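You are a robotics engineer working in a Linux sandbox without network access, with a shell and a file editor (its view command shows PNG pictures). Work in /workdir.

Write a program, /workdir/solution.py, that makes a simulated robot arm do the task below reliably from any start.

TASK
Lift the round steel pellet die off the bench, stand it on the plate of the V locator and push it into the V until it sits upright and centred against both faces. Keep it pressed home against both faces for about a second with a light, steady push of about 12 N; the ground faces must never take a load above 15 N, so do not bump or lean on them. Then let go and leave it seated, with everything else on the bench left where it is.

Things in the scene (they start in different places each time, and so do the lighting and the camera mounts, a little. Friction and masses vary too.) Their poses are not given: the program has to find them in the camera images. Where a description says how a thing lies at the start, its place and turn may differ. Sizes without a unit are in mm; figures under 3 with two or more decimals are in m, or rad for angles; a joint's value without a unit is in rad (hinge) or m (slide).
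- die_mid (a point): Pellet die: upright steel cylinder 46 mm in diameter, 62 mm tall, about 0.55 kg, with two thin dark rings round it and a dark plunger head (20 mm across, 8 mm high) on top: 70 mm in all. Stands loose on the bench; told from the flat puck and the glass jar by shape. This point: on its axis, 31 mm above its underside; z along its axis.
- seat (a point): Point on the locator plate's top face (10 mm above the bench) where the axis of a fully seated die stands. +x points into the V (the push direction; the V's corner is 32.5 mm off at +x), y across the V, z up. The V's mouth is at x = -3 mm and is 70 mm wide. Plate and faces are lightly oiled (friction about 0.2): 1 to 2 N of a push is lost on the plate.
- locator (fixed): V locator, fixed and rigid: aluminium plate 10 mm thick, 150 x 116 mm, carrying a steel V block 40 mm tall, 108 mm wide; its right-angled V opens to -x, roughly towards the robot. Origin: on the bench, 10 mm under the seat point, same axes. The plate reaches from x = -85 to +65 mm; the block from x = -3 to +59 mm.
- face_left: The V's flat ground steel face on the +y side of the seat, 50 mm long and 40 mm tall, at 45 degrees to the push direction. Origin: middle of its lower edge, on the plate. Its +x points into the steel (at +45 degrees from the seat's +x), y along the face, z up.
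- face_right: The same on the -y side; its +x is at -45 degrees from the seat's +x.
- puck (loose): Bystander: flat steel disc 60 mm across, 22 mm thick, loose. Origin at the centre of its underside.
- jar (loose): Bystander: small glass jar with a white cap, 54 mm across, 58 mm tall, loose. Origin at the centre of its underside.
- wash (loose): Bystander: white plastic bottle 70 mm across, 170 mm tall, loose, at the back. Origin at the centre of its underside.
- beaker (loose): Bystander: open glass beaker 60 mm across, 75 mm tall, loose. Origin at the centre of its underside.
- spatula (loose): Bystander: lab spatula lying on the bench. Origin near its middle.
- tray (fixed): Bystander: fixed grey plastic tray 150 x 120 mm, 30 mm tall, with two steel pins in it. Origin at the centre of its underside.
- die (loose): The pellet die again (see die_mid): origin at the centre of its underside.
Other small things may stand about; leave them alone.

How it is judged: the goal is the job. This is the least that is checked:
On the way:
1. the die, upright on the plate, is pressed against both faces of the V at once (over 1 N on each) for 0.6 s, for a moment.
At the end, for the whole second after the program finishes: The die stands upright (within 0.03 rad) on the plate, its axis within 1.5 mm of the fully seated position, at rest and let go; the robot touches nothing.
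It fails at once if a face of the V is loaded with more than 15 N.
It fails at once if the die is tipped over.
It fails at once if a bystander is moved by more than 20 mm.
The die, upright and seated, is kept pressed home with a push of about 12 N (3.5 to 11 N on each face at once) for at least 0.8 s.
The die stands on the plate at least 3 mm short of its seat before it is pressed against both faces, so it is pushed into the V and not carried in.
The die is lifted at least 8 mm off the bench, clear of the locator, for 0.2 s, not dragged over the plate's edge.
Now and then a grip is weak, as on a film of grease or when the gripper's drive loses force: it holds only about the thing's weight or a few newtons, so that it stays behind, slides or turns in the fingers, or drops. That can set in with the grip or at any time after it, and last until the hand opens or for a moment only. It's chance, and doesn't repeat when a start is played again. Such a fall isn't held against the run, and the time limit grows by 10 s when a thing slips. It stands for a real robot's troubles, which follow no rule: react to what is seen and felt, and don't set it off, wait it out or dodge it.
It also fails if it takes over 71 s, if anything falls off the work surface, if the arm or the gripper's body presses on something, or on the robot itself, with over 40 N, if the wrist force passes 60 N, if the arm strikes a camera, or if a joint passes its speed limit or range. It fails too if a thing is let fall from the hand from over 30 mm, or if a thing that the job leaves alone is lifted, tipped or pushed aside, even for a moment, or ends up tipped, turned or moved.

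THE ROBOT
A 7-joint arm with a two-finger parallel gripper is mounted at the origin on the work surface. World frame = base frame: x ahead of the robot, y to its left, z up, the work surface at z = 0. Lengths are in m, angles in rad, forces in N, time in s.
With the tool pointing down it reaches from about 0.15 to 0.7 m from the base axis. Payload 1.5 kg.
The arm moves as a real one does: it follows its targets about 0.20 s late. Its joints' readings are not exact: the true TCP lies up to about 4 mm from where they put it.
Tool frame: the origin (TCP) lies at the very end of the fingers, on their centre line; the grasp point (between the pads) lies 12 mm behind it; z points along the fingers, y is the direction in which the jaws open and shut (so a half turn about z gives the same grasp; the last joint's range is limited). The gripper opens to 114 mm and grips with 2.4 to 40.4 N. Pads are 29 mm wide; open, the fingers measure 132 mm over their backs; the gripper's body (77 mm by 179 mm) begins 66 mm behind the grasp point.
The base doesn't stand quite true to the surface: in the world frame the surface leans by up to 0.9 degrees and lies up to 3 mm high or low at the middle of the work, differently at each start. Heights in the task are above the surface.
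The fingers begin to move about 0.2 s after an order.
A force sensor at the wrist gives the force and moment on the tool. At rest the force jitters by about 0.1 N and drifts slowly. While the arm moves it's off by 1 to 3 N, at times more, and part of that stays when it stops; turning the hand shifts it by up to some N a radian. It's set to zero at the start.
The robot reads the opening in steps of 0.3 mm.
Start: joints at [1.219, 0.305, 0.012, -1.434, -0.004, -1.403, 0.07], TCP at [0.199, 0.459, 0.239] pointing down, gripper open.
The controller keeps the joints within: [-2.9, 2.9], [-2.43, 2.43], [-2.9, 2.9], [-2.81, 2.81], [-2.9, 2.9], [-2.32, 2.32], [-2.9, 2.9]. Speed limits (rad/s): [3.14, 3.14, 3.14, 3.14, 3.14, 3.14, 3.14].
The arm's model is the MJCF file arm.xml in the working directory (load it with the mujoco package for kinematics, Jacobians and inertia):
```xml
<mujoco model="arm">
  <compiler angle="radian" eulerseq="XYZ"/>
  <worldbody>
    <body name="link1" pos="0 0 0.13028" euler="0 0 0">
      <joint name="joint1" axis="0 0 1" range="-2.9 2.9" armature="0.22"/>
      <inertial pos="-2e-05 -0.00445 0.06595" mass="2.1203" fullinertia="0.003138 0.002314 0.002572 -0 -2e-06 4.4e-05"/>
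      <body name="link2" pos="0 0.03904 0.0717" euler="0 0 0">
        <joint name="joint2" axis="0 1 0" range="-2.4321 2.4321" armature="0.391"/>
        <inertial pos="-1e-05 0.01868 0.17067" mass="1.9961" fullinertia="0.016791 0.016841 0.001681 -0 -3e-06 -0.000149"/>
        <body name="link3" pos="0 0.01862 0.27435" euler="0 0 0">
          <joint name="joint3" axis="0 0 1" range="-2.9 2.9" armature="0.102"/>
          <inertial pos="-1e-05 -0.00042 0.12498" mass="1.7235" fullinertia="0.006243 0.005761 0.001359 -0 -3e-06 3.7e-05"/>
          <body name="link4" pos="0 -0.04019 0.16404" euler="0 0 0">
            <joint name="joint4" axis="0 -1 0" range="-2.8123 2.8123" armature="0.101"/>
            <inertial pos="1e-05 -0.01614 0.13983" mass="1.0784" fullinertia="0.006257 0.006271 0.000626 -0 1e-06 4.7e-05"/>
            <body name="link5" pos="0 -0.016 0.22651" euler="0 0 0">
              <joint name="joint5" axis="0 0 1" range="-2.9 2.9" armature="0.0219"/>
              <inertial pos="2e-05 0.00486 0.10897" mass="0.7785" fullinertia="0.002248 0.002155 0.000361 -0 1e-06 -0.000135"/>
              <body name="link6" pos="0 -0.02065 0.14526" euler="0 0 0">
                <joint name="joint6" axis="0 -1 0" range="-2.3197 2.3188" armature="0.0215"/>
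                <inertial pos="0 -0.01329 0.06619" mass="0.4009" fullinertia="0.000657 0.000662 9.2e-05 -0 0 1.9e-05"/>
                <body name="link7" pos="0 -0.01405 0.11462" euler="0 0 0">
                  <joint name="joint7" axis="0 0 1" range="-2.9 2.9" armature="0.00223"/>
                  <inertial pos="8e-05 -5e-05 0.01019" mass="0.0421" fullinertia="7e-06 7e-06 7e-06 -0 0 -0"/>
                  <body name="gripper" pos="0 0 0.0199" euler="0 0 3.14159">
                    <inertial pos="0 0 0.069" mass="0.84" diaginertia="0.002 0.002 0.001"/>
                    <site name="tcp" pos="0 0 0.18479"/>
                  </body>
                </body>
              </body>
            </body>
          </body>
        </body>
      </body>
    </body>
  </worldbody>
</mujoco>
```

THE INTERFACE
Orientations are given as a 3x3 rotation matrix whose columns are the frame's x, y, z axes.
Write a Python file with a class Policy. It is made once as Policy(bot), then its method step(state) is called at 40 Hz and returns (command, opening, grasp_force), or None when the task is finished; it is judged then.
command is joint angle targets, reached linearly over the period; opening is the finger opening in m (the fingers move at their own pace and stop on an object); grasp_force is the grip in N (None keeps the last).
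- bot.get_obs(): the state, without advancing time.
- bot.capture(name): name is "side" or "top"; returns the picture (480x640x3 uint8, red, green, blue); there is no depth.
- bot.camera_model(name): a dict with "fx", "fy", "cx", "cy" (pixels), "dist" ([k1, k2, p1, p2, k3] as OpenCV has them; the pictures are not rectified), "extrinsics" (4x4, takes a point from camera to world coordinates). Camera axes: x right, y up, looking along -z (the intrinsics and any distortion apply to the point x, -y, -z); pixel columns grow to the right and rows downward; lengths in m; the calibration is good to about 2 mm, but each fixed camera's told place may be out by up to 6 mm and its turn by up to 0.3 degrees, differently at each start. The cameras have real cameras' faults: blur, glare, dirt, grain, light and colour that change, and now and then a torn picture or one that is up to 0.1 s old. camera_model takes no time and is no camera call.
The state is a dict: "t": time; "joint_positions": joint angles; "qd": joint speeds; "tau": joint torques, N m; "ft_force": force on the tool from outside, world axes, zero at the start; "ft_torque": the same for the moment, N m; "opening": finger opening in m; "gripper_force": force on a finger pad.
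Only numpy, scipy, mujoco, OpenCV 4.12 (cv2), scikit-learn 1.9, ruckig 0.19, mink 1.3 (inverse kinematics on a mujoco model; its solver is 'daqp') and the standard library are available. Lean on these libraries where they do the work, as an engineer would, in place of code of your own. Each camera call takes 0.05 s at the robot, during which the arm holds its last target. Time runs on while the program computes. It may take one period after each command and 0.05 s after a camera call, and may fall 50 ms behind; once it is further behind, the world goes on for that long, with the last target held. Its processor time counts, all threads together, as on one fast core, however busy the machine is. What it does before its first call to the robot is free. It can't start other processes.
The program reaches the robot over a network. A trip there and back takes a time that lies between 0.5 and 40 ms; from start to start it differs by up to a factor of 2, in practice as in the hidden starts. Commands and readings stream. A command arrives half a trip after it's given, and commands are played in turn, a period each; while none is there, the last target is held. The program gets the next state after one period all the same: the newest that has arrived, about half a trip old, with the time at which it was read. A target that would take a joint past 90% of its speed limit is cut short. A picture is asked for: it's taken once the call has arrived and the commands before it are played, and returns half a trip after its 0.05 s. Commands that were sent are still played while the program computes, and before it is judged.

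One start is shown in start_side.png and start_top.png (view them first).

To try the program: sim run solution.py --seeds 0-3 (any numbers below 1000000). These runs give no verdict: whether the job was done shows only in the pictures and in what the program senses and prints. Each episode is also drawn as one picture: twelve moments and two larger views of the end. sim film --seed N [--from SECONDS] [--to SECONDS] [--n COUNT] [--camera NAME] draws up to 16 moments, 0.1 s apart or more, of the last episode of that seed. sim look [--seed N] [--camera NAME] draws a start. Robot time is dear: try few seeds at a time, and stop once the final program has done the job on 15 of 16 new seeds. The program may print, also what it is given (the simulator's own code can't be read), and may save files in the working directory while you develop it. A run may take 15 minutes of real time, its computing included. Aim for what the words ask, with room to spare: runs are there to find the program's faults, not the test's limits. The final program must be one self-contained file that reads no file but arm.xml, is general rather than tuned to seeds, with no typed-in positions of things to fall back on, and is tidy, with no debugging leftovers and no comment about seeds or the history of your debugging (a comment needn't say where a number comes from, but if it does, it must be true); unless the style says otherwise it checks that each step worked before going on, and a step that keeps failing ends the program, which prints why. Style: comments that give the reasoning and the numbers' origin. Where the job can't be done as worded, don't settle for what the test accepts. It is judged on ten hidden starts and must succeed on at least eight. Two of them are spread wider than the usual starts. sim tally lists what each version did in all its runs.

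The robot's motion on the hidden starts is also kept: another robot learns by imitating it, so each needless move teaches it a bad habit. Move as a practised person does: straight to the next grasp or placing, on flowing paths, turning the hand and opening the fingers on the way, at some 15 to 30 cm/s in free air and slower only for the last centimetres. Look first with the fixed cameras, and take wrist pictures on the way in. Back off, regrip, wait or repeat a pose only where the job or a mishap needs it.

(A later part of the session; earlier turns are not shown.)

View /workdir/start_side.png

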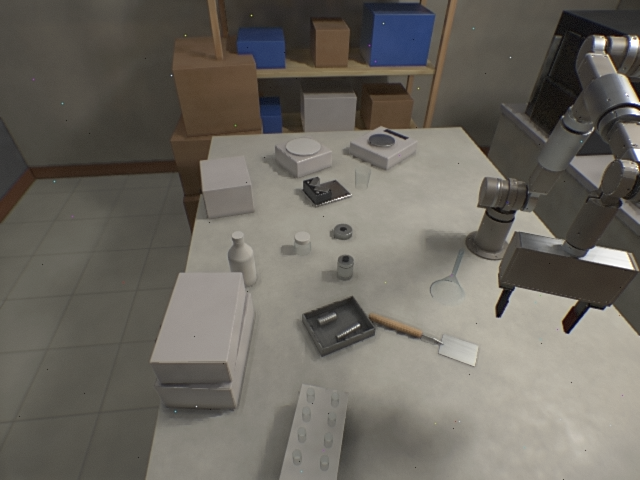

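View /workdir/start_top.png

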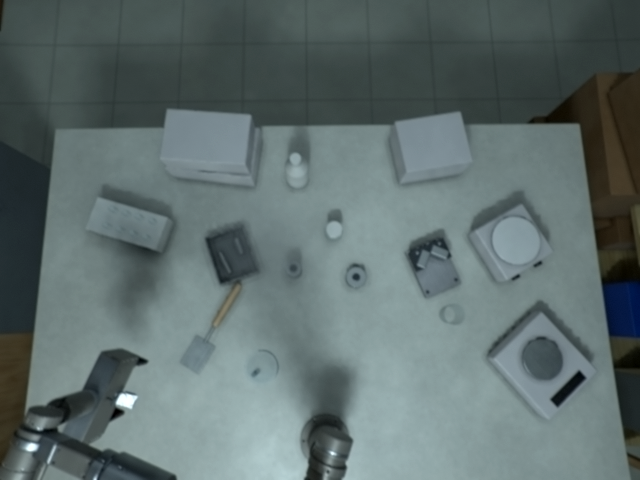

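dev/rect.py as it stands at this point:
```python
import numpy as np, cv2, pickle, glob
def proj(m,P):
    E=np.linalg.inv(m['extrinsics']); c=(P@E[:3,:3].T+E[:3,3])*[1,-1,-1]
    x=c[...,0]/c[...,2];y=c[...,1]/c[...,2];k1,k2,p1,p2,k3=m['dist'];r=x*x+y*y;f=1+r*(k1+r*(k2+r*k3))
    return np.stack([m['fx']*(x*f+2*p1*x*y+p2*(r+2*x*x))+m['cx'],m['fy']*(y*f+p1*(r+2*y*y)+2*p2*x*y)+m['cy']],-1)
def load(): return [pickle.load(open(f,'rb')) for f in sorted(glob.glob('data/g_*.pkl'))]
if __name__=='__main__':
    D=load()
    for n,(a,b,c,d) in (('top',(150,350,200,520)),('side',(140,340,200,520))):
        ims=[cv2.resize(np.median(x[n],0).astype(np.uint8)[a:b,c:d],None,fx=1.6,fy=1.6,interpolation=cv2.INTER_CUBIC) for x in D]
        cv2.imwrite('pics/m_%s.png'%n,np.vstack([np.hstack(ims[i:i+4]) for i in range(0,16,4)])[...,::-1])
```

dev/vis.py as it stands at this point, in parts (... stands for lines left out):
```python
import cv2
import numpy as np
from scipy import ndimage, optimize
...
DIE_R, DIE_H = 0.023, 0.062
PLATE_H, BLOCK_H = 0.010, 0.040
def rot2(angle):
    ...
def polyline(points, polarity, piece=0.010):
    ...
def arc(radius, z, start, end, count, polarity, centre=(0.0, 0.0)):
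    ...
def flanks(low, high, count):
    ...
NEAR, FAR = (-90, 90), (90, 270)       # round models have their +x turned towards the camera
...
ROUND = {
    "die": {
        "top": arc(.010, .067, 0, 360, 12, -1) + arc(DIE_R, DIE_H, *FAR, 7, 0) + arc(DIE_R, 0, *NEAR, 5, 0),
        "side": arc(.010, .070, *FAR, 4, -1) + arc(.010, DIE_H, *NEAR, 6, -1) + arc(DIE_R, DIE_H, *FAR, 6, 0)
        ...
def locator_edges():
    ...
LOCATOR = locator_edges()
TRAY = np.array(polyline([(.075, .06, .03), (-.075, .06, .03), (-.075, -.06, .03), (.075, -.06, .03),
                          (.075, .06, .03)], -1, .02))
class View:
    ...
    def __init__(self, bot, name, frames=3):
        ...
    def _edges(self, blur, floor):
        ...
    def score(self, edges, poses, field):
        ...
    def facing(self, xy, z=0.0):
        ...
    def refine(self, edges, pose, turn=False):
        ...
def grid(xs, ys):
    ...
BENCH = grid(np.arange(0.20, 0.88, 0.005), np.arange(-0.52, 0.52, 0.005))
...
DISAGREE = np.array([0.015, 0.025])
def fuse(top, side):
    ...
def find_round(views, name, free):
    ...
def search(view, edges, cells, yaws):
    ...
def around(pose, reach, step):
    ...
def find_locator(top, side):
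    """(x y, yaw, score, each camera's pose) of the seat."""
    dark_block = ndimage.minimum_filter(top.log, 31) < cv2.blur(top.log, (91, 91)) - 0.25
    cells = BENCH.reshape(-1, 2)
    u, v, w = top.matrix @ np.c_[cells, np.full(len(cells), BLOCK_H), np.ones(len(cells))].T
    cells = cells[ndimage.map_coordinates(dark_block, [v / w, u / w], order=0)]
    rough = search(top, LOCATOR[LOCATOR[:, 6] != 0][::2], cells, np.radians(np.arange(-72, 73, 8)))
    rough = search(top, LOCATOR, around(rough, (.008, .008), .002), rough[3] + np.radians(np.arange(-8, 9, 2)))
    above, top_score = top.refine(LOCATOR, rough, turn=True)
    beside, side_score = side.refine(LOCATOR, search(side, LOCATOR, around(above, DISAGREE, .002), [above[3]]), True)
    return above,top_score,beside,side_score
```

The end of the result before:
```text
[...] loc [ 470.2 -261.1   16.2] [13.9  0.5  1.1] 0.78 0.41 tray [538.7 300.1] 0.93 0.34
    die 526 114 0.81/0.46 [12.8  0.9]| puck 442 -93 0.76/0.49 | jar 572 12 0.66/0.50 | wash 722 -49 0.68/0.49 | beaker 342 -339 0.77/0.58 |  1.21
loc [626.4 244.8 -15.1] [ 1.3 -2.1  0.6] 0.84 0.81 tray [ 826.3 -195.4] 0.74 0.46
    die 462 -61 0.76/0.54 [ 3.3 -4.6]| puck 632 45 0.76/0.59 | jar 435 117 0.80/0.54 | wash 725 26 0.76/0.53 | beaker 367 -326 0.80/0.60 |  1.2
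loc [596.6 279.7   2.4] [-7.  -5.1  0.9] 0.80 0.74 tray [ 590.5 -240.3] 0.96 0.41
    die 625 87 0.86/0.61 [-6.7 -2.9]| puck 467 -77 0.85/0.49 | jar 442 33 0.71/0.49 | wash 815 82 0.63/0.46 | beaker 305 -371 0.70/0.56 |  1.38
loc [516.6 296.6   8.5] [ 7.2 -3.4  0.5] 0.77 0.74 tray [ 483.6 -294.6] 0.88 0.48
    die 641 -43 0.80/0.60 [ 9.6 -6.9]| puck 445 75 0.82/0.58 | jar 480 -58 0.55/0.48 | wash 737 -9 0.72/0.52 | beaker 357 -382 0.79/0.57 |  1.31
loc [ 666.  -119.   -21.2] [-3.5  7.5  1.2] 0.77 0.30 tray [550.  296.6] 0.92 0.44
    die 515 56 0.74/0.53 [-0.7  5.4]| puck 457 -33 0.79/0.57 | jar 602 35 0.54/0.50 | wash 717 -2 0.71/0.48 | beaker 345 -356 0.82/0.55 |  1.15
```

```bash
cd /workdir; python3 - <<'E'
s=open('dev/vis.py').read()
s=s.replace("    return above,top_score,beside,side_score\n","""    seat = fuse(above, beside) if side_score > 0.2 else above[:2]
    return seat, above[3], top_score, (above, beside)
""")
open('dev/vis.py','w').write(s)
E
cat > dev/probe_tail.py <<'E'

import mujoco, mink, ruckig, pickle, time
from scipy.interpolate import BSpline
DT=0.025
def down(yaw):
    c,s=np.cos(yaw),np.sin(yaw)
    return np.array([[-s,c,0],[c,s,0],[0,0,-1.]])
class Policy:
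    def __init__(s,bot):
        s.model=mujoco.MjModel.from_xml_path('arm.xml');s.cfg=mink.Configuration(s.model);s.data=mujoco.MjData(s.model)
        s.task=mink.FrameTask('tcp','site',1.,.5);s.post=mink.PostureTask(s.model,cost=[0,0,.02,0,0,0,0]);s.post.set_target(np.zeros(7))
        s.lim=[mink.ConfigurationLimit(s.model)]
        s.bot=bot;s.gen=s.run();s.log=[];s.open=.114;s.grip=40;s.ph='';s.imgs={}
    def fk(s,q):
        s.data.qpos[:]=q;mujoco.mj_kinematics(s.model,s.data);return s.data.site_xpos[0].copy(),s.data.site_xmat[0].reshape(3,3).copy()
    def step(s,st):
        s.st=st;s.tcp,s.R=s.fk(st['joint_positions']);s.F=st['ft_force']
        try: next(s.gen)
        except StopIteration:
            pickle.dump((s.log,s.imgs,s.seat,s.syaw),open('data/p_%d_%d.pkl'%(s.seat[0]*100,abs(s.seat[1])*100),'wb'));return None
        s.task.set_target(mink.SE3.from_rotation_and_translation(mink.SO3.from_matrix(down(s.yaw)),s.pos))
        for _ in range(2): s.cfg.integrate_inplace(mink.solve_ik(s.cfg,[s.task,s.post],DT,'daqp',1e-4,limits=s.lim),DT)
        s.log.append(dict(st,ph=s.ph,cmd=s.pos.copy(),tcp=s.tcp,R=s.R,qc=s.cfg.q.copy()))
        return s.cfg.q.copy(),s.open,s.grip
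    def move(s,pts,yaw=None,v=.28,a=.5):
        P=np.array([s.pos,*pts]);k=min(3,len(P)-1)
        C=BSpline(np.r_[[0]*k,np.linspace(0,1,len(P)-k+1),[1]*k],P,k)(np.linspace(0,1,400))
        L=np.r_[0,np.cumsum(np.linalg.norm(np.diff(C,axis=0),axis=1))]
        i=ruckig.InputParameter(1);i.target_position=[L[-1]];i.max_velocity=[v];i.max_acceleration=[a];i.max_jerk=[2.]
        tr=ruckig.Trajectory(1);ruckig.Ruckig(1).calculate(i,tr);y0=s.yaw;yaw=y0 if yaw is None else yaw
        for t in np.arange(DT,tr.duration+DT,DT):
            d=tr.at_time(min(t,tr.duration))[0][0];s.pos=np.array([np.interp(d,L,c) for c in C.T]);u=min(1,d/L[-1]/.85);s.yaw=y0+(yaw-y0)*u*u*(3-2*u);yield
    def wait(s,T):
        for _ in range(round(T/DT)): yield
    def snap(s,n): s.imgs[n]={c:s.bot.capture(c) for c in('side','top')}|{c+'_m':s.bot.camera_model(c) for c in('side','top')}|dict(tcp=s.tcp,R=s.R)
    def run(s):
        s.cfg.update(s.st['joint_positions']);s.pos=s.tcp.copy();s.yaw=np.arctan2(s.R[1,1],s.R[0,1])
        V=[View(s.bot,n) for n in('top','side')];s.seat,s.syaw,_,_=find_locator(*V)
        die=find_round(V,'die',np.ones(BENCH.shape[:2],bool))[0]
        yaw=s.syaw+np.pi*np.round((s.yaw-s.syaw)/np.pi);print(s.yaw,yaw,die,s.seat,s.syaw)
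        s.ph='reach';s.open=.08
        yield from s.move([[*die,.2],[*die,.14],[*die,.048]],yaw)
        s.ph='settle';yield from s.wait(.8);s.snap('pre')
        s.ph='close';s.open=0.;yield from s.wait(1.5);s.snap('grip')
        s.ph='lift';yield from s.move([s.pos+[0,0,.075]]);yield from s.wait(.8)
        ex=np.r_[rot2(s.syaw)[:,0],0];ey=np.r_[rot2(s.syaw)[:,1],0];S=np.r_[s.seat,0]
        s.ph='carry';yield from s.move([S-.025*ex+[0,0,.125],S-.025*ex+[0,0,.125],S-.025*ex+[0,0,.068]],v=.2)
        s.ph='hover';yield from s.wait(.8);F0=s.F.copy()
        s.ph='lower'
        while s.F[2]-F0[2]<4 and s.pos[2]>.045: s.pos=s.pos-[0,0,.004*DT];yield
        s.ph='stand';yield from s.wait(1);s.snap('stand');F0=s.F.copy()
        s.ph='slide'
        for _ in range(800):
            if np.linalg.norm((s.F-F0)[:2])>8: break
            s.pos=s.pos+ex*.003*DT;yield
        s.ph='hold';yield from s.wait(1);s.snap('hold')
        s.ph='side'
        sg=np.sign((s.F-F0)@ey)
        for _ in range(80): s.pos=s.pos+ey*sg*.001*DT;yield
        s.ph='hold2';yield from s.wait(.6)
        s.ph='open';s.open=.07;yield from s.wait(1.2)
        s.ph='up';yield from s.move([s.pos+[0,0,.08]]);yield from s.wait(.4);s.snap('end')
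E
cat dev/vis.py dev/probe_tail.py > dev/probe.py; sim run dev/probe.py --seeds 0-1; ls data pics; python3 -c "import matplotlib"
```

```text
seed 0: ran (35.52 s, 0.44 s of it while the program computed)
  peaks (forces smoothed over 0.04 s; joint_speed as a share of its limit): {'wrist_N': 17.23, 'joint_speed': 0.21}
  printed:
    -0.405221271814477 -0.3823114218499322 [0.50194235 0.01249242] [ 0.57652226 -0.31242635] -0.3823114218499322
seed 1: ran (36.18 s, 0.44 s of it while the program computed)
  peaks (forces smoothed over 0.04 s; joint_speed as a share of its limit): {'wrist_N': 16.85, 'joint_speed': 0.36}
  printed:
    -0.40568256296752403 0.1681375833379917 [0.51558679 0.09646768] [ 0.61287747 -0.2274184 ] 0.1681375833379917
seed 0 drawn, picture: /workdir/pics/film_18_0.png
seed 1 drawn, picture: /workdir/pics/film_18_1.png
2 run
data:
g_1799216376071485346.pkl
g_1799216377892776921.pkl
g_1799216377961994723.pkl
g_1799216377974825785.pkl
g_1799216406950457086.pkl
g_1799216407865407460.pkl
g_1799216407965391557.pkl
g_1799216409083633024.pkl
g_1799216418830695418.pkl
g_1799216421300507823.pkl
g_1799216421745957956.pkl
g_1799216422007563697.pkl
g_1799216430835036348.pkl
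g_1799216436466176298.pkl
g_1799216436526052710.pkl
g_1799216437776641144.pkl
p_57_31.pkl
p_61_22.pkl

pics:
film_18_0.png
film_18_1.png
geo.png
look_1.png
m_side.png
m_top.png
t1.png
z_die.png
z_loc.png
Traceback (most recent call last):
  File "<string>", line 1, in <module>
    import matplotlib
ModuleNotFoundError: No module named 'matplotlib'
```

View /workdir/pics/film_18_0.png

```bash
cd /workdir; cat > dev/plot.py <<'E'
import numpy as np,cv2,pickle,sys
def plot(log,seat,yaw,out,t0=0,t1=99):
    log=[l for l in log if t0<=l['t']<=t1]
    c,s=np.cos(yaw),np.sin(yaw);Q=np.array([[c,-s,0],[s,c,0],[0,0,1]]);A=lambda k:np.array([l[k] for l in log]);t=A('t');S=np.r_[seat,0]
    rows=[('F seat',A('ft_force')@Q),('M',A('ft_torque')@Q),('tcp mm',np.clip((A('tcp')-S)@Q*1e3-[0,0,58],-30,30)),('cmd-tcp mm',np.clip((A('cmd')-A('tcp'))@Q*1e3,-6,6)),('open mm, gripF',np.c_[np.minimum(A('opening')*1e3,60),A('gripper_force')]),('tool z tilt mrad',A('R')[:,:,2]@Q[:,:2]*1e3)]
    W,H=1800,230;im=np.full((H*len(rows),W,3),255,np.uint8);X=60+(t-t[0])/(t[-1]-t[0])*(W-70)
    for r,(n,Y) in enumerate(rows):
        lo,hi=Y.min(),Y.max()+1e-6;f=lambda y:r*H+H-10-(y-lo)/(hi-lo)*(H-30)
        st=10**np.floor(np.log10((hi-lo)/2));st*=2 if (hi-lo)/st>10 else 1
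        for v in np.arange(np.ceil(lo/st)*st,hi,st): cv2.line(im,(60,int(f(v))),(W,int(f(v))),(225,)*3);cv2.putText(im,'%.3g'%round(v,5),(2,int(f(v))+4),0,.4,(0,0,0))
        for k,col in zip(range(Y.shape[1]),[(0,0,255),(0,160,0),(255,0,0)]): cv2.polylines(im,[np.c_[X,f(Y[:,k])].astype(np.int32)],False,col,1,16)
        cv2.putText(im,n,(70,r*H+30),0,.6,(0,0,0))
    for i,l in enumerate(log):
        if i and l['ph']!=log[i-1]['ph']: cv2.line(im,(int(X[i]),0),(int(X[i]),len(im)),(150,)*3);cv2.putText(im,l['ph'],(int(X[i]),12),0,.4,(0,0,0))
    for v in range(int(t[0])+1,int(t[-1])+1): cv2.putText(im,str(v),(int(np.interp(v,t,X)),len(im)-2),0,.4,(0,0,0))
    cv2.imwrite(out,im)
if __name__=='__main__':
    log,imgs,seat,yaw=pickle.load(open(sys.argv[1],'rb'))[:4];plot(log,seat,yaw,sys.argv[2],*map(float,sys.argv[3:]))
E
python3 dev/plot.py data/p_57_31.pkl pics/a.png;python3 dev/plot.py data/p_61_22.pkl pics/b.png
```

View /workdir/pics/a.png

View /workdir/pics/b.png

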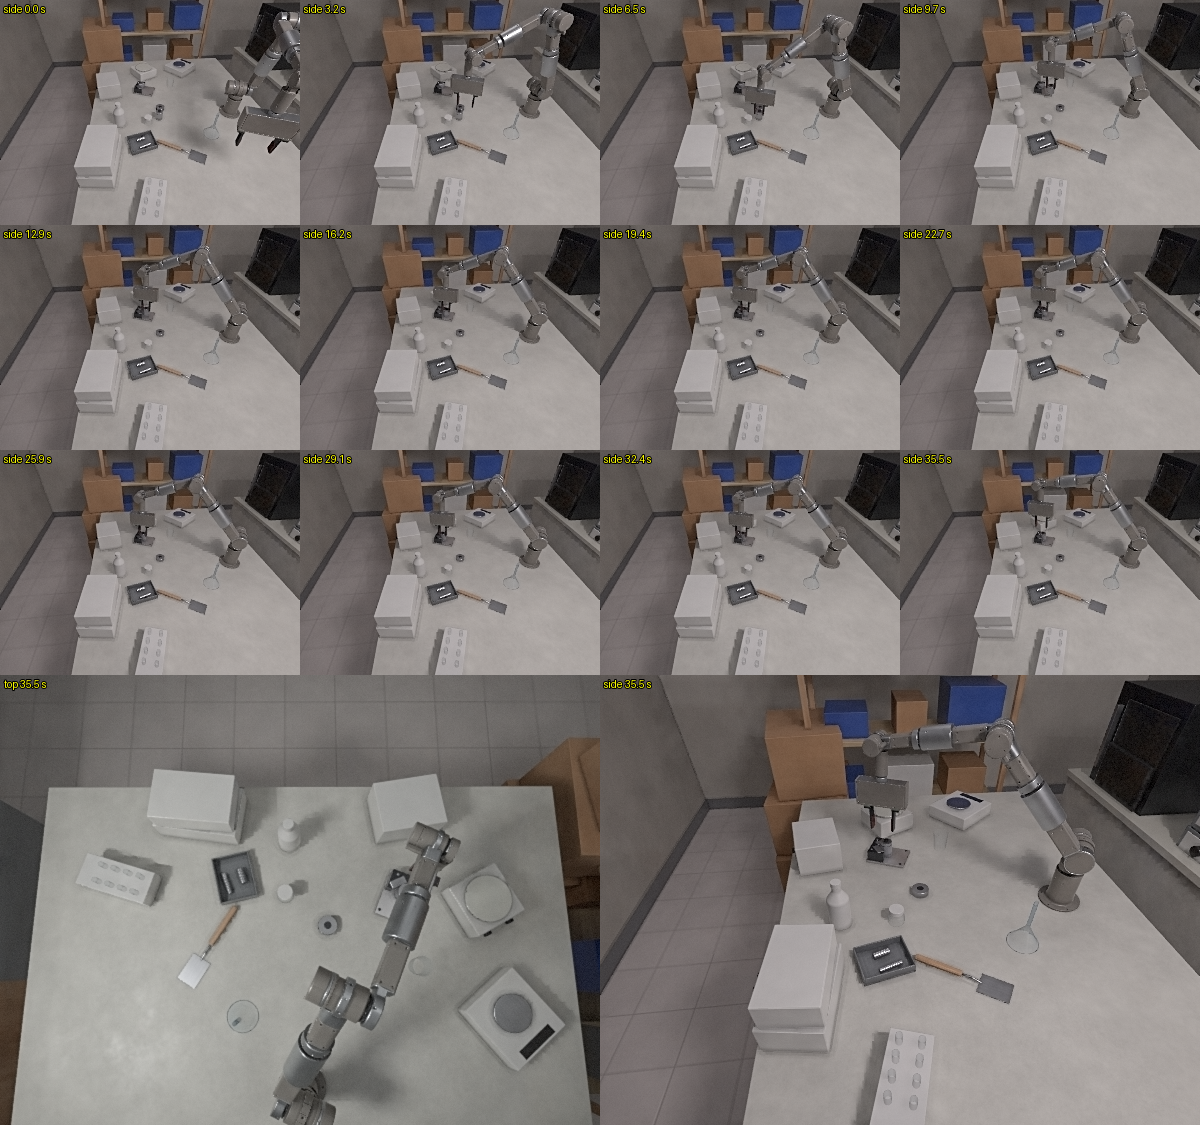

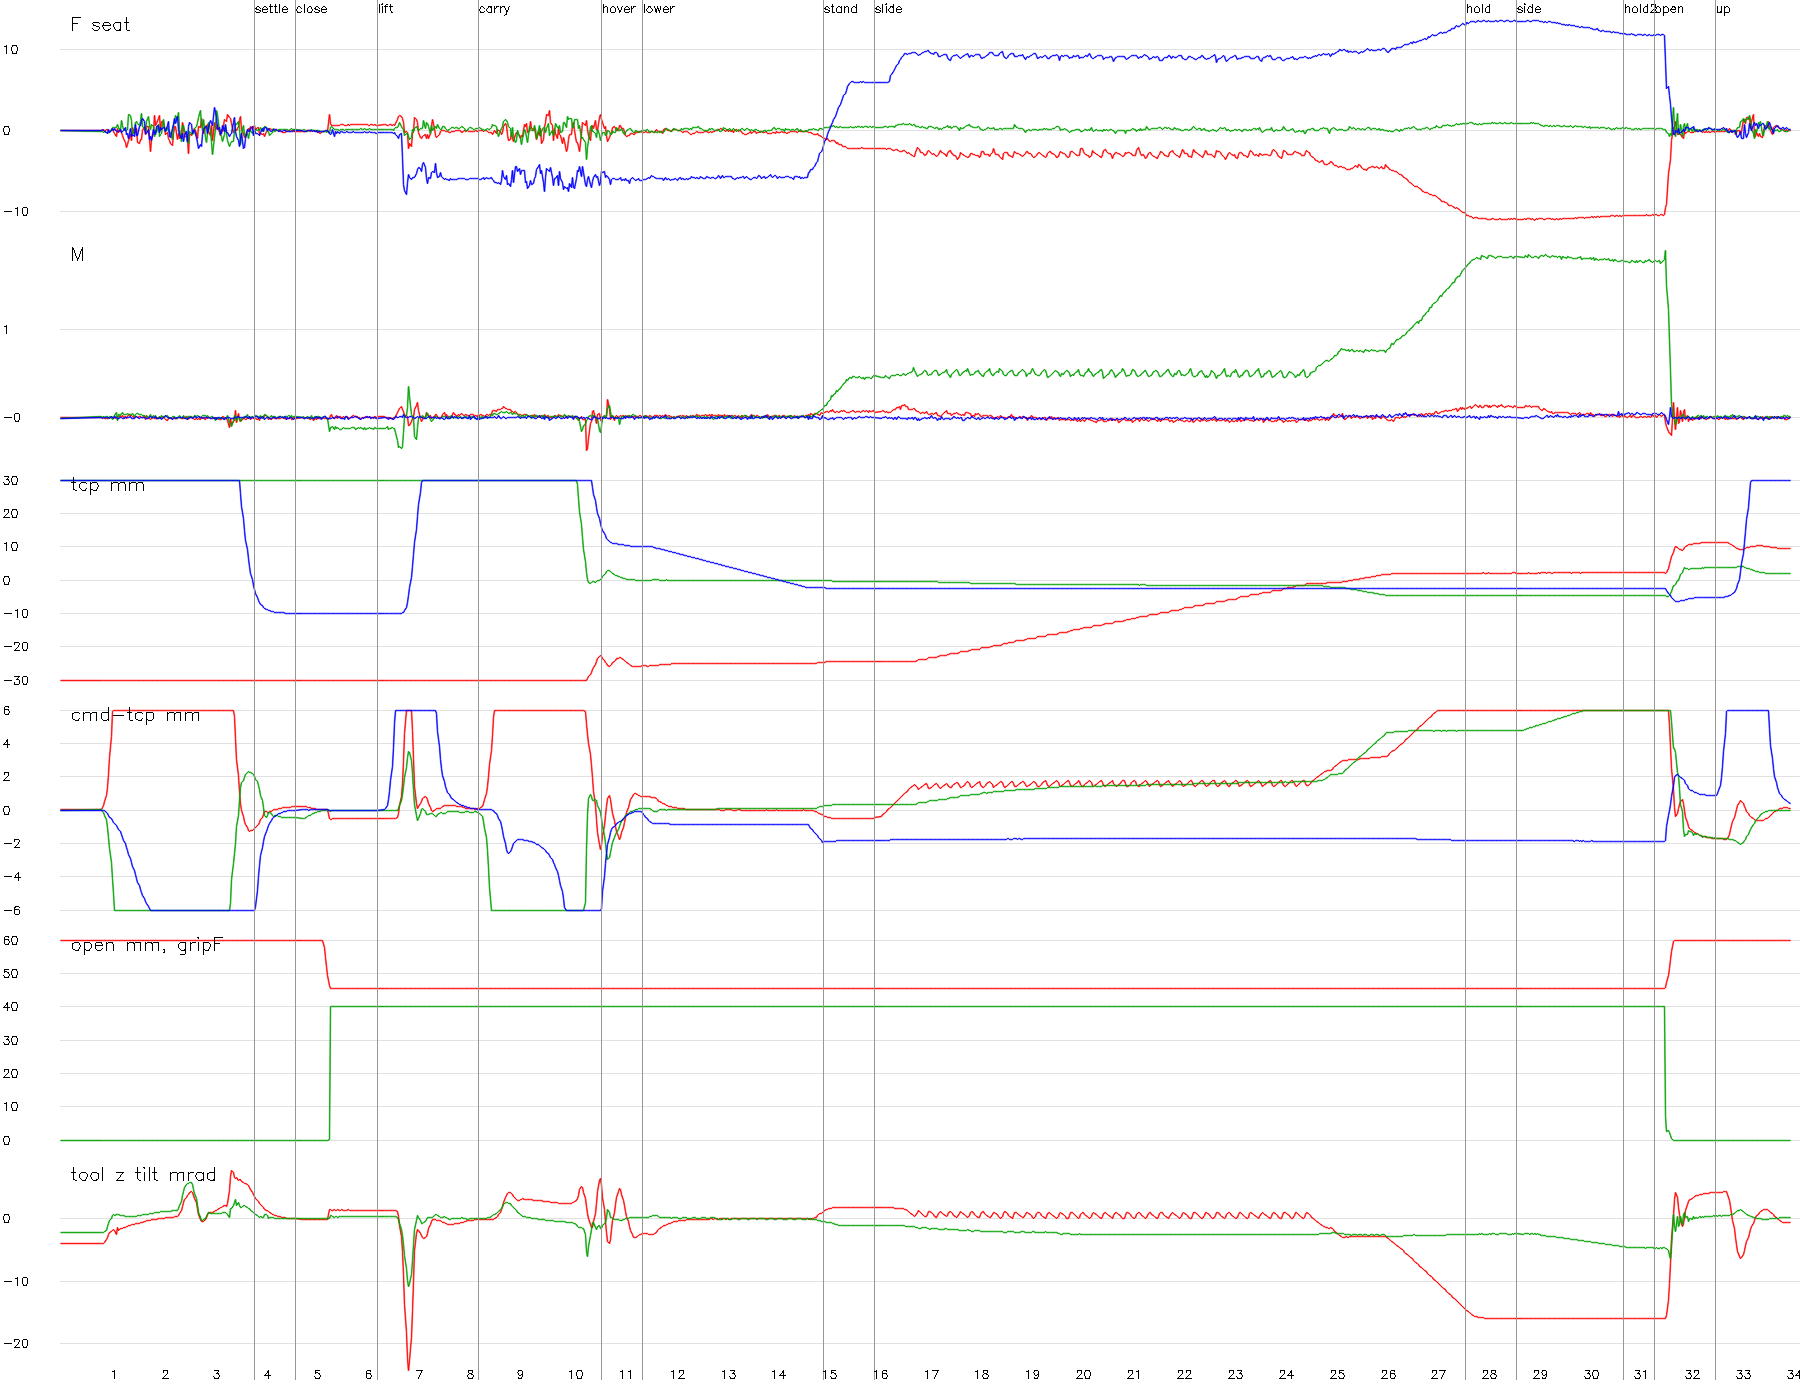

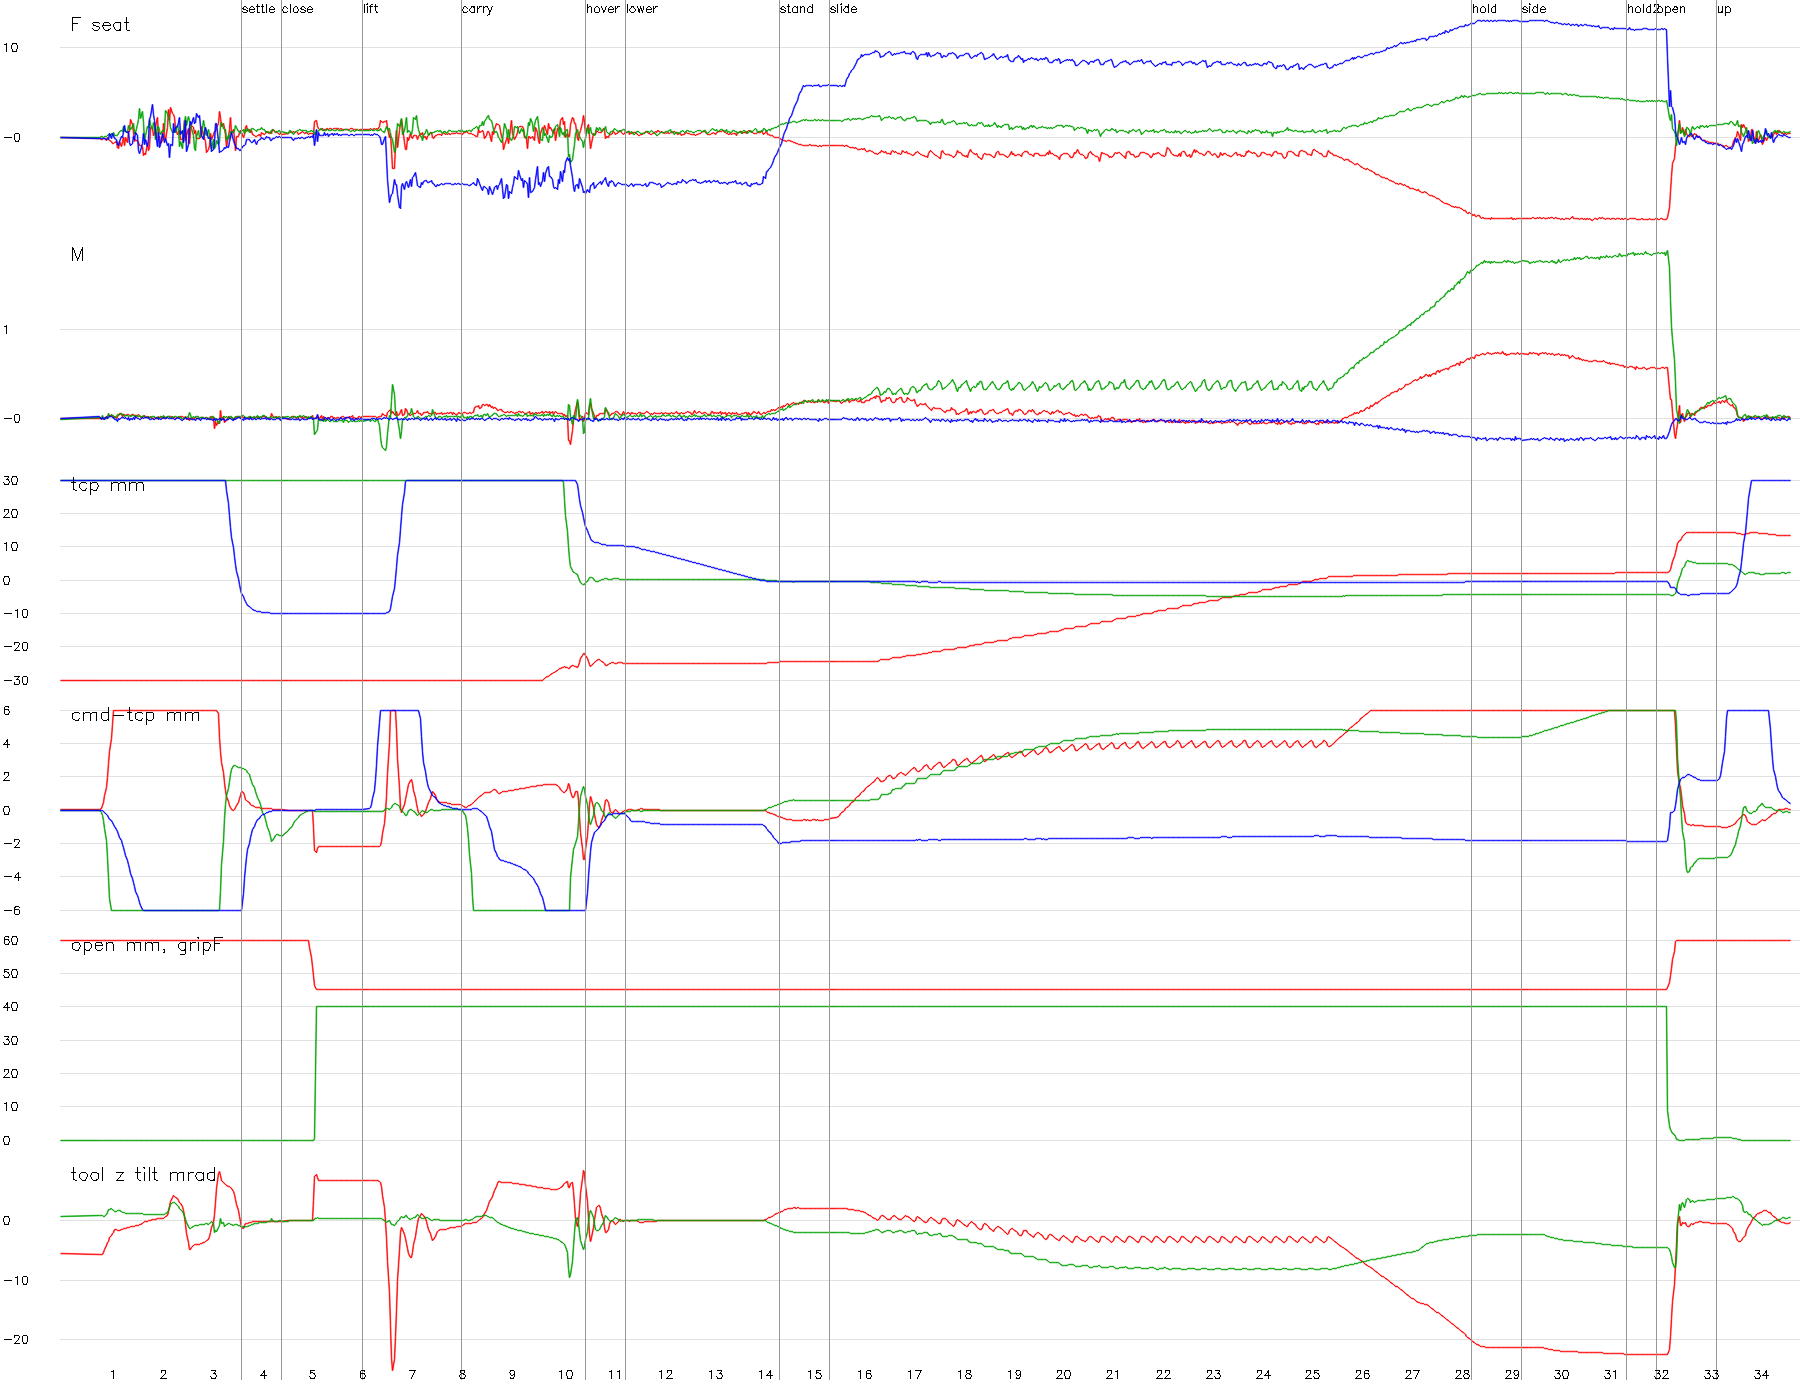

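```bash
cd /workdir; cat > dev/ident.py <<'E'
import sys; sys.path.insert(0,'dev')
from rect import *
import mujoco
np.set_printoptions(precision=2,suppress=True,linewidth=200)
m=mujoco.MjModel.from_xml_path('arm.xml');d=mujoco.MjData(m);rows=[]
for f in sorted(glob.glob('data/p_*.pkl')):
    log,imgs,seat,yaw=pickle.load(open(f,'rb'));print(f)
    for i in range(130,len(log),24):
        L=log[i:i+8];l={k:np.mean([x[k] for x in L],0) for k in('qc','joint_positions','tau','ft_force','ft_torque','t')}
        d.qpos[:]=l['joint_positions'];mujoco.mj_forward(m,d);jp=np.zeros((3,7));jr=jp.copy();mujoco.mj_jac(m,d,jp,jr,d.xpos[-1],m.nbody-1)
        ext=jp.T@l['ft_force']+jr.T@l['ft_torque']
        if f.endswith('22.pkl') or 25<l['t']: print('%5.1f %6s'%(l['t'],L[0]['ph']),(l['qc']-l['joint_positions'])*1e3,l['tau']-d.qfrc_bias,-ext)
    r=[]
    for k,s in imgs.items():
        u,v=proj(s['side_m'],s['tcp']*[1,1,0]+[0,0,.05]).astype(int);r.append(cv2.resize(cv2.normalize(s['side'][v-35:v+25,u-30:u+30],None,0,300,32),None,fx=6.5,fy=6.5,interpolation=2))
    rows.append(np.hstack(r))
cv2.imwrite('pics/a.png',np.vstack(rows)[...,::-1])
E
python3 dev/ident.py
```

View /workdir/pics/a.png

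```text
data/p_57_31.pkl
 25.5  slide [2.53 5.65 1.39 6.21 1.88 2.14 3.3 ] [ 1.08 10.49 -0.05  0.25  0.33  0.87  0.08] [ 0.2   5.74  0.99 -1.31  0.32  1.39  0.03]
 26.1  slide [4.98 5.63 1.41 6.24 1.95 2.1  3.35] [ 1.21 10.46 -0.04  0.25  0.34  0.84  0.1 ] [ 0.35  5.92  1.11 -1.43  0.37  1.38  0.02]
 26.7  slide [5.22 6.09 1.82 7.14 1.9  5.45 3.68] [ 1.23 11.02  0.17  0.73  0.32  1.38  0.11] [ 0.35  6.35  1.25 -0.88  0.35  1.97  0.03]
 27.3  slide [5.02 6.66 2.27 8.21 1.84 9.52 3.23] [ 1.11 11.57  0.39  1.26  0.35  1.91  0.08] [ 0.34  6.87  1.41 -0.36  0.33  2.64  0.02]
 27.9   hold [ 4.91  6.01  2.59  6.92  1.74 14.43  2.99] [ 1.08 12.08  0.54  1.74  0.37  2.5   0.08] [0.32 7.45 1.54 0.06 0.3  3.28 0.01]
 28.5   hold [ 4.88  5.72  2.63  6.36  1.72 15.06  2.97] [ 1.11 12.11  0.53  1.77  0.35  2.52  0.09] [0.31 7.49 1.55 0.11 0.3  3.33 0.01]
 29.2   side [ 5.4   5.6   2.66  6.16  1.88 15.16  3.39] [ 1.23 11.98  0.54  1.67  0.36  2.56  0.05] [0.42 7.44 1.64 0.12 0.35 3.33 0.01]
 29.8   side [ 5.68  5.4   3.23  5.89  2.15 15.19  3.76] [ 1.36 11.82  0.55  1.52  0.36  2.57  0.08] [0.52 7.12 1.71 0.25 0.41 3.3  0.02]
 30.4   side [ 5.8   5.19  4.1   5.64  2.23 15.15  4.2 ] [ 1.42 11.63  0.55  1.33  0.33  2.65  0.06] [0.61 6.7  1.73 0.41 0.43 3.25 0.04]
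 31.0  hold2 [ 5.66  5.03  4.91  5.49  2.3  15.08  4.32] [ 1.49 11.5   0.56  1.18  0.33  2.67  0.1 ] [0.69 6.41 1.75 0.5  0.45 3.21 0.06]
 31.6   open [ 5.67  4.63  4.84  5.6   2.44 14.17  1.91] [ 1.51 10.38  0.55  1.19  0.35  2.66  0.11] [0.73 5.09 1.62 0.87 0.42 2.98 0.02]
 32.2   open [-2.35 -1.21  0.57  0.88 -0.8  -5.52  0.18] [0.84 5.57 1.03 1.93 0.1  0.12 0.05] [-0.    0.05  0.02  0.04  0.    0.04 -0.  ]
 32.8     up [ -2.37  -4.67   0.03   4.35  -0.81 -13.07   0.2 ] [ 0.64  4.59  1.01  1.95  0.02 -0.11  0.09] [0.05 0.05 0.05 0.   0.02 0.02 0.  ]
 33.4     up [ -1.03 -17.35  -0.07  39.56  -0.15 -56.74   0.01] [-1.19 -5.    0.83  1.8  -0.3  -0.3   0.06] [-0.11  0.36 -0.03 -0.2   0.    0.   -0.  ]
 34.0     up [ 0.1  -0.46 -0.11  0.81 -0.08 -0.71 -0.  ] [-1.17 -5.32  0.7   1.95 -0.35 -0.3   0.05] [ 0.05  0.13  0.05 -0.06  0.02  0.02 -0.  ]
data/p_61_22.pkl
  4.1 settle [-1.27  0.33  0.26 -0.16  0.14  0.66  0.58] [ 0.9   4.75  0.98 -1.65  0.01  0.29  0.1 ] [-0.42 -0.04 -0.38 -0.17 -0.08 -0.06 -0.  ]
  4.8  close [-0.57  0.   -0.15 -0.07  0.15  0.02  0.05] [-1.02  4.75  0.87 -1.78  0.06  0.27  0.06] [-0.4  -0.05 -0.38 -0.2  -0.09 -0.07 -0.01]
  5.4  close [ 0.2  -0.09 -0.16 -0.07  0.24 -6.76 -0.29] [-1.08  4.62  0.88 -1.77  0.07 -0.02  0.07] [-0.43  0.18 -0.4  -0.5  -0.06 -0.17 -0.  ]
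  6.1  close [ 0.2  -0.12 -0.16 -0.04  0.24 -6.81 -0.29] [-1.06  4.61  0.88 -1.77  0.04  0.    0.06] [-0.43  0.19 -0.4  -0.49 -0.07 -0.17 -0.01]
  6.7   lift [  0.49 -37.98  -0.25  38.61  -0.95 -61.19  -2.83] [-0.82 -8.65  0.65  4.4  -0.21 -0.17 -0.05] [-0.11 -3.24 -0.35  2.23 -0.28  0.16 -0.01]
  7.3   lift [ 0.2  -2.23 -0.17  3.52 -0.36 -5.65 -0.66] [-0.4  -6.9   0.46  3.72 -0.54 -0.29 -0.06] [-0.21 -2.6  -0.4   1.57 -0.25 -0.03 -0.01]
  7.9   lift [ 0.2  -0.1  -0.18  0.09 -0.08  0.9  -0.02] [-0.13 -7.35  0.21  3.95 -0.58  0.24 -0.06] [-0.36 -2.77 -0.55  1.59 -0.29 -0.06 -0.02]
  8.5  carry [-52.94   5.61  -0.57   7.36  -0.48  -3.43 -51.2 ] [-1.89 -4.25 -0.22  3.97 -0.75 -0.07 -0.06] [-1.02 -3.07 -1.15  1.75 -0.54 -0.06 -0.01]
  9.1  carry [-77.6   30.91  -0.25  39.71   0.81 -15.21 -78.7 ] [-1.06  2.39 -0.38  4.02 -0.53 -0.22 -0.07] [-0.39 -2.68 -0.57  1.5  -0.29 -0.03 -0.01]
  9.7  carry [-66.95  51.64  -0.19  70.03   0.83 -24.41 -68.26] [-1.02  2.53 -0.29  4.03 -0.52 -0.21 -0.05] [-0.28 -2.59 -0.48  1.28 -0.23 -0.06 -0.01]
 10.3  carry [ -3.25  24.42   0.59 -14.63   1.08  35.25 -11.6 ] [-0.09  1.61  0.45  1.37  0.15  0.28 -0.05] [ 0.01 -3.24 -0.33  1.4  -0.12 -0.14 -0.01]
 10.9  hover [-0.61  0.44  0.4  -0.76 -0.02  1.61  0.44] [-0.8   2.39  0.96 -0.17  0.01  0.32  0.05] [-0.57 -3.14 -0.72  1.72 -0.31  0.06 -0.01]
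 11.5  lower [ 0.02  0.65 -0.08 -0.84 -0.    1.57 -0.7 ] [-0.91  2.5   0.81 -0.28  0.03  0.33 -0.05] [-0.47 -3.34 -0.67  1.78 -0.3   0.03 -0.01]
 12.1  lower [ 0.05  0.81 -0.09 -1.03 -0.01  1.87 -0.06] [-0.84  2.43  0.7  -0.25 -0.    0.35 -0.08] [-0.54 -3.35 -0.72  1.78 -0.31  0.03 -0.01]
 12.7  lower [ 0.05  0.84 -0.09 -1.02 -0.    1.85 -0.01] [-0.75  2.44  0.56 -0.24 -0.01  0.35 -0.05] [-0.5  -3.06 -0.67  1.68 -0.29  0.05 -0.01]
 13.3  lower [ 0.05  0.84 -0.09 -1.    0.    1.84 -0.01] [-0.71  2.43  0.45 -0.26 -0.    0.32 -0.08] [-0.63 -3.24 -0.78  1.72 -0.32  0.03 -0.01]
 13.9  lower [ 0.05  0.85 -0.1  -0.99  0.01  1.84 -0.01] [-0.64  2.46  0.28 -0.23  0.    0.37 -0.05] [-0.62 -3.3  -0.79  1.75 -0.32  0.02 -0.  ]
 14.5  stand [ 0.02  2.03  0.04 -1.94  0.48  1.73 -0.05] [-0.61  5.51  0.23 -1.6   0.18  0.56 -0.07] [-0.77  0.13 -0.52  0.3  -0.23  0.29 -0.01]
 15.1  stand [-0.1   1.95  0.2  -1.74  0.65  0.92  0.09] [-0.58  8.41  0.36 -2.87  0.34  0.77 -0.06] [-0.76  3.48 -0.16 -1.23 -0.08  0.49 -0.02]
 15.9  slide [ 0.47  3.6   0.25  1.41  0.82 -0.45  0.62] [-0.29  9.17  0.32 -1.89  0.37  0.52 -0.03] [-0.78  4.3  -0.08 -1.61 -0.04  0.53 -0.01]
 16.5  slide [ 1.58  5.15  0.34  4.42  1.15 -0.52  0.3 ] [ 0.56 10.31  0.31 -0.49  0.34  0.34  0.04] [-0.69  5.62  0.16 -2.07  0.06  0.71 -0.  ]
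 17.1  slide [ 3.    5.13  0.37  4.45  1.28 -0.48 -0.44] [ 1.08 10.33  0.34 -0.46  0.35  0.37  0.07] [-0.59  5.7   0.26 -2.1   0.09  0.72 -0.02]
 17.7  slide [ 3.69  5.1   0.52  4.54  1.96 -0.49 -0.7 ] [ 1.51 10.3   0.29 -0.46  0.35  0.31  0.04] [-0.34  5.59  0.5  -2.06  0.25  0.71 -0.02]
 18.3  slide [ 3.93  5.03  0.55  4.6   3.26 -0.68 -0.73] [ 1.53 10.22  0.34 -0.44  0.37  0.32  0.03] [-0.23  5.57  0.58 -2.13  0.29  0.66 -0.02]
 18.9  slide [ 3.97  4.94  0.54  4.67  4.91 -0.86 -0.67] [ 1.59 10.17  0.33 -0.41  0.37  0.3   0.07] [-0.14  5.45  0.63 -2.09  0.3   0.64 -0.02]
 19.5  slide [ 4.01  4.87  0.55  4.76  6.54 -0.77 -0.75] [ 1.61 10.09  0.33 -0.35  0.32  0.33  0.05] [-0.04  5.33  0.68 -2.05  0.31  0.64 -0.03]
 20.1  slide [ 4.05  4.82  0.55  4.88  8.07 -0.77 -0.73] [ 1.65 10.04  0.32 -0.31  0.35  0.3   0.06] [-0.03  5.24  0.7  -1.91  0.31  0.68 -0.03]
 20.7  slide [ 4.31  4.77  0.6   4.9   8.49 -1.04 -0.75] [ 1.77  9.99  0.35 -0.34  0.37  0.28  0.03] [ 0.19  5.17  0.86 -1.98  0.4   0.6  -0.02]
 21.3  slide [ 4.49  4.71  0.62  4.89  8.66 -1.25 -0.79] [ 1.87  9.89  0.32 -0.29  0.34  0.25  0.05] [ 0.17  5.04  0.85 -1.96  0.41  0.57 -0.03]
 21.9  slide [ 4.6   4.69  0.67  4.95  8.78 -1.1  -0.83] [ 1.98  9.95  0.37 -0.24  0.33  0.27  0.05] [ 0.2   5.2   0.9  -2.01  0.45  0.6  -0.03]
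 22.5  slide [ 4.66  4.67  0.76  5.    8.78 -1.21 -0.83] [ 1.98  9.9   0.39 -0.3   0.34  0.23  0.05] [ 0.29  5.17  0.96 -2.02  0.46  0.57 -0.03]
 23.1  slide [ 4.68  4.64  0.75  5.02  8.78 -1.41 -0.84] [ 1.97  9.88  0.43 -0.27  0.35  0.21  0.01] [ 0.15  5.1   0.85 -1.99  0.43  0.56 -0.03]
 23.7  slide [ 4.68  4.61  0.75  5.03  8.79 -1.5  -0.84] [ 2.01  9.85  0.35 -0.29  0.33  0.23  0.04] [ 0.24  5.1   0.92 -1.99  0.46  0.56 -0.02]
 24.3  slide [ 4.7   4.61  0.77  5.1   8.85 -1.29 -0.86] [ 2.03  9.89  0.41 -0.23  0.34  0.23  0.05] [ 0.31  5.19  0.98 -2.03  0.49  0.58 -0.02]
 24.9  slide [ 4.72  4.6   0.76  5.15  8.82 -1.35 -0.86] [ 2.03  9.83  0.38 -0.23  0.32  0.23  0.02] [ 0.17  4.97  0.86 -1.93  0.44  0.56 -0.03]
 25.5  slide [ 4.71  4.58  0.74  5.19  8.77 -1.48 -0.89] [ 1.98  9.83  0.36 -0.23  0.34  0.23  0.03] [ 0.21  5.    0.88 -1.94  0.44  0.55 -0.03]
 26.1  slide [ 4.9   4.94  1.36  5.88  8.89  1.48 -1.93] [ 2.15 10.26  0.69  0.16  0.37  0.66  0.03] [ 0.27  5.42  1.07 -1.61  0.46  1.04 -0.06]
 26.7  slide [ 4.76  5.35  2.85  6.79  8.49  4.72 -3.15] [ 2.04 10.69  0.75  0.62  0.35  1.1  -0.01] [ 0.26  5.81  1.17 -1.14  0.38  1.6  -0.1 ]
 27.3  slide [ 4.5   5.73  4.64  7.69  7.85  7.93 -4.15] [ 1.87 11.04  0.73  1.03  0.36  1.59 -0.06] [ 0.16  6.23  1.21 -0.76  0.3   2.12 -0.14]
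 27.9  slide [ 4.58  6.12  6.63  8.52  6.06 11.13 -4.9 ] [ 1.97 11.44  0.9   1.43  0.37  2.02 -0.09] [ 0.28  6.62  1.44 -0.33  0.33  2.68 -0.16]
 28.5   hold [ 4.49  5.79  7.01  7.97  7.   15.26 -6.37] [ 2.04 11.86  1.07  1.89  0.33  2.51 -0.09] [ 0.36  7.08  1.64  0.02  0.34  3.22 -0.21]
 29.1   hold [ 4.32  5.28  7.08  7.02  7.15 16.31 -6.69] [ 2.06 11.93  1.1   1.95  0.34  2.59 -0.14] [ 0.33  7.11  1.65  0.11  0.34  3.31 -0.21]
 29.8   side [ 4.74  4.89  7.08  6.27  7.22 16.67 -6.36] [ 2.17 11.6   1.12  1.73  0.37  2.65 -0.12] [ 0.32  7.1   1.64  0.11  0.33  3.31 -0.21]
 30.4   side [ 4.86  4.15  7.13  4.98  8.47 17.29 -6.51] [ 2.25 10.81  1.1   0.97  0.36  2.85 -0.11] [ 0.46  6.81  1.74  0.25  0.39  3.31 -0.21]
 31.0   side [ 5.18  3.42  7.49  3.68  8.77 17.85 -6.27] [ 2.37  9.98  1.3   0.24  0.33  3.15 -0.14] [ 0.61  6.59  1.84  0.32  0.47  3.29 -0.2 ]
 31.6  hold2 [ 5.35  2.87  7.67  2.67  9.19 18.29 -6.11] [ 2.6   9.2   1.36 -0.51  0.31  3.38 -0.09] [ 0.8   6.45  2.    0.38  0.57  3.28 -0.19]
 32.2   open [ 5.32  2.87  7.68  2.67  9.24 18.29 -6.23] [ 2.61  9.19  1.34 -0.61  0.34  3.44 -0.08] [ 0.85  6.46  2.04  0.37  0.59  3.28 -0.2 ]
 32.8   open [-3.69 -1.36 -0.34  2.91 -2.65 -2.25  1.21] [ 0.99  5.39  0.86  2.11  0.19  0.3  -0.01] [-0.61  0.08 -0.4   0.04 -0.14  0.1  -0.01]
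 33.4     up [-2.87 -3.19 -0.33  2.36 -3.12 -3.45 -2.16] [ 1.03  4.59  0.9   3.13  0.19  0.27 -0.  ] [-0.58 -0.88 -0.43  1.   -0.26  0.48 -0.06]
 34.0     up [ -0.33 -21.05  -0.25  42.43  -0.41 -63.16  -0.05] [-0.69 -5.18  0.57  2.   -0.3  -0.24 -0.04] [ 0.01 -0.03 -0.01 -0.07 -0.   -0.02 -0.  ]
 34.6     up [ 0.13 -0.54 -0.25  1.38 -0.02 -1.54  0.1 ] [-0.62 -5.14  0.25  1.97 -0.25 -0.24 -0.06] [-0.56  0.12 -0.33 -0.11 -0.1  -0.   -0.01]
```

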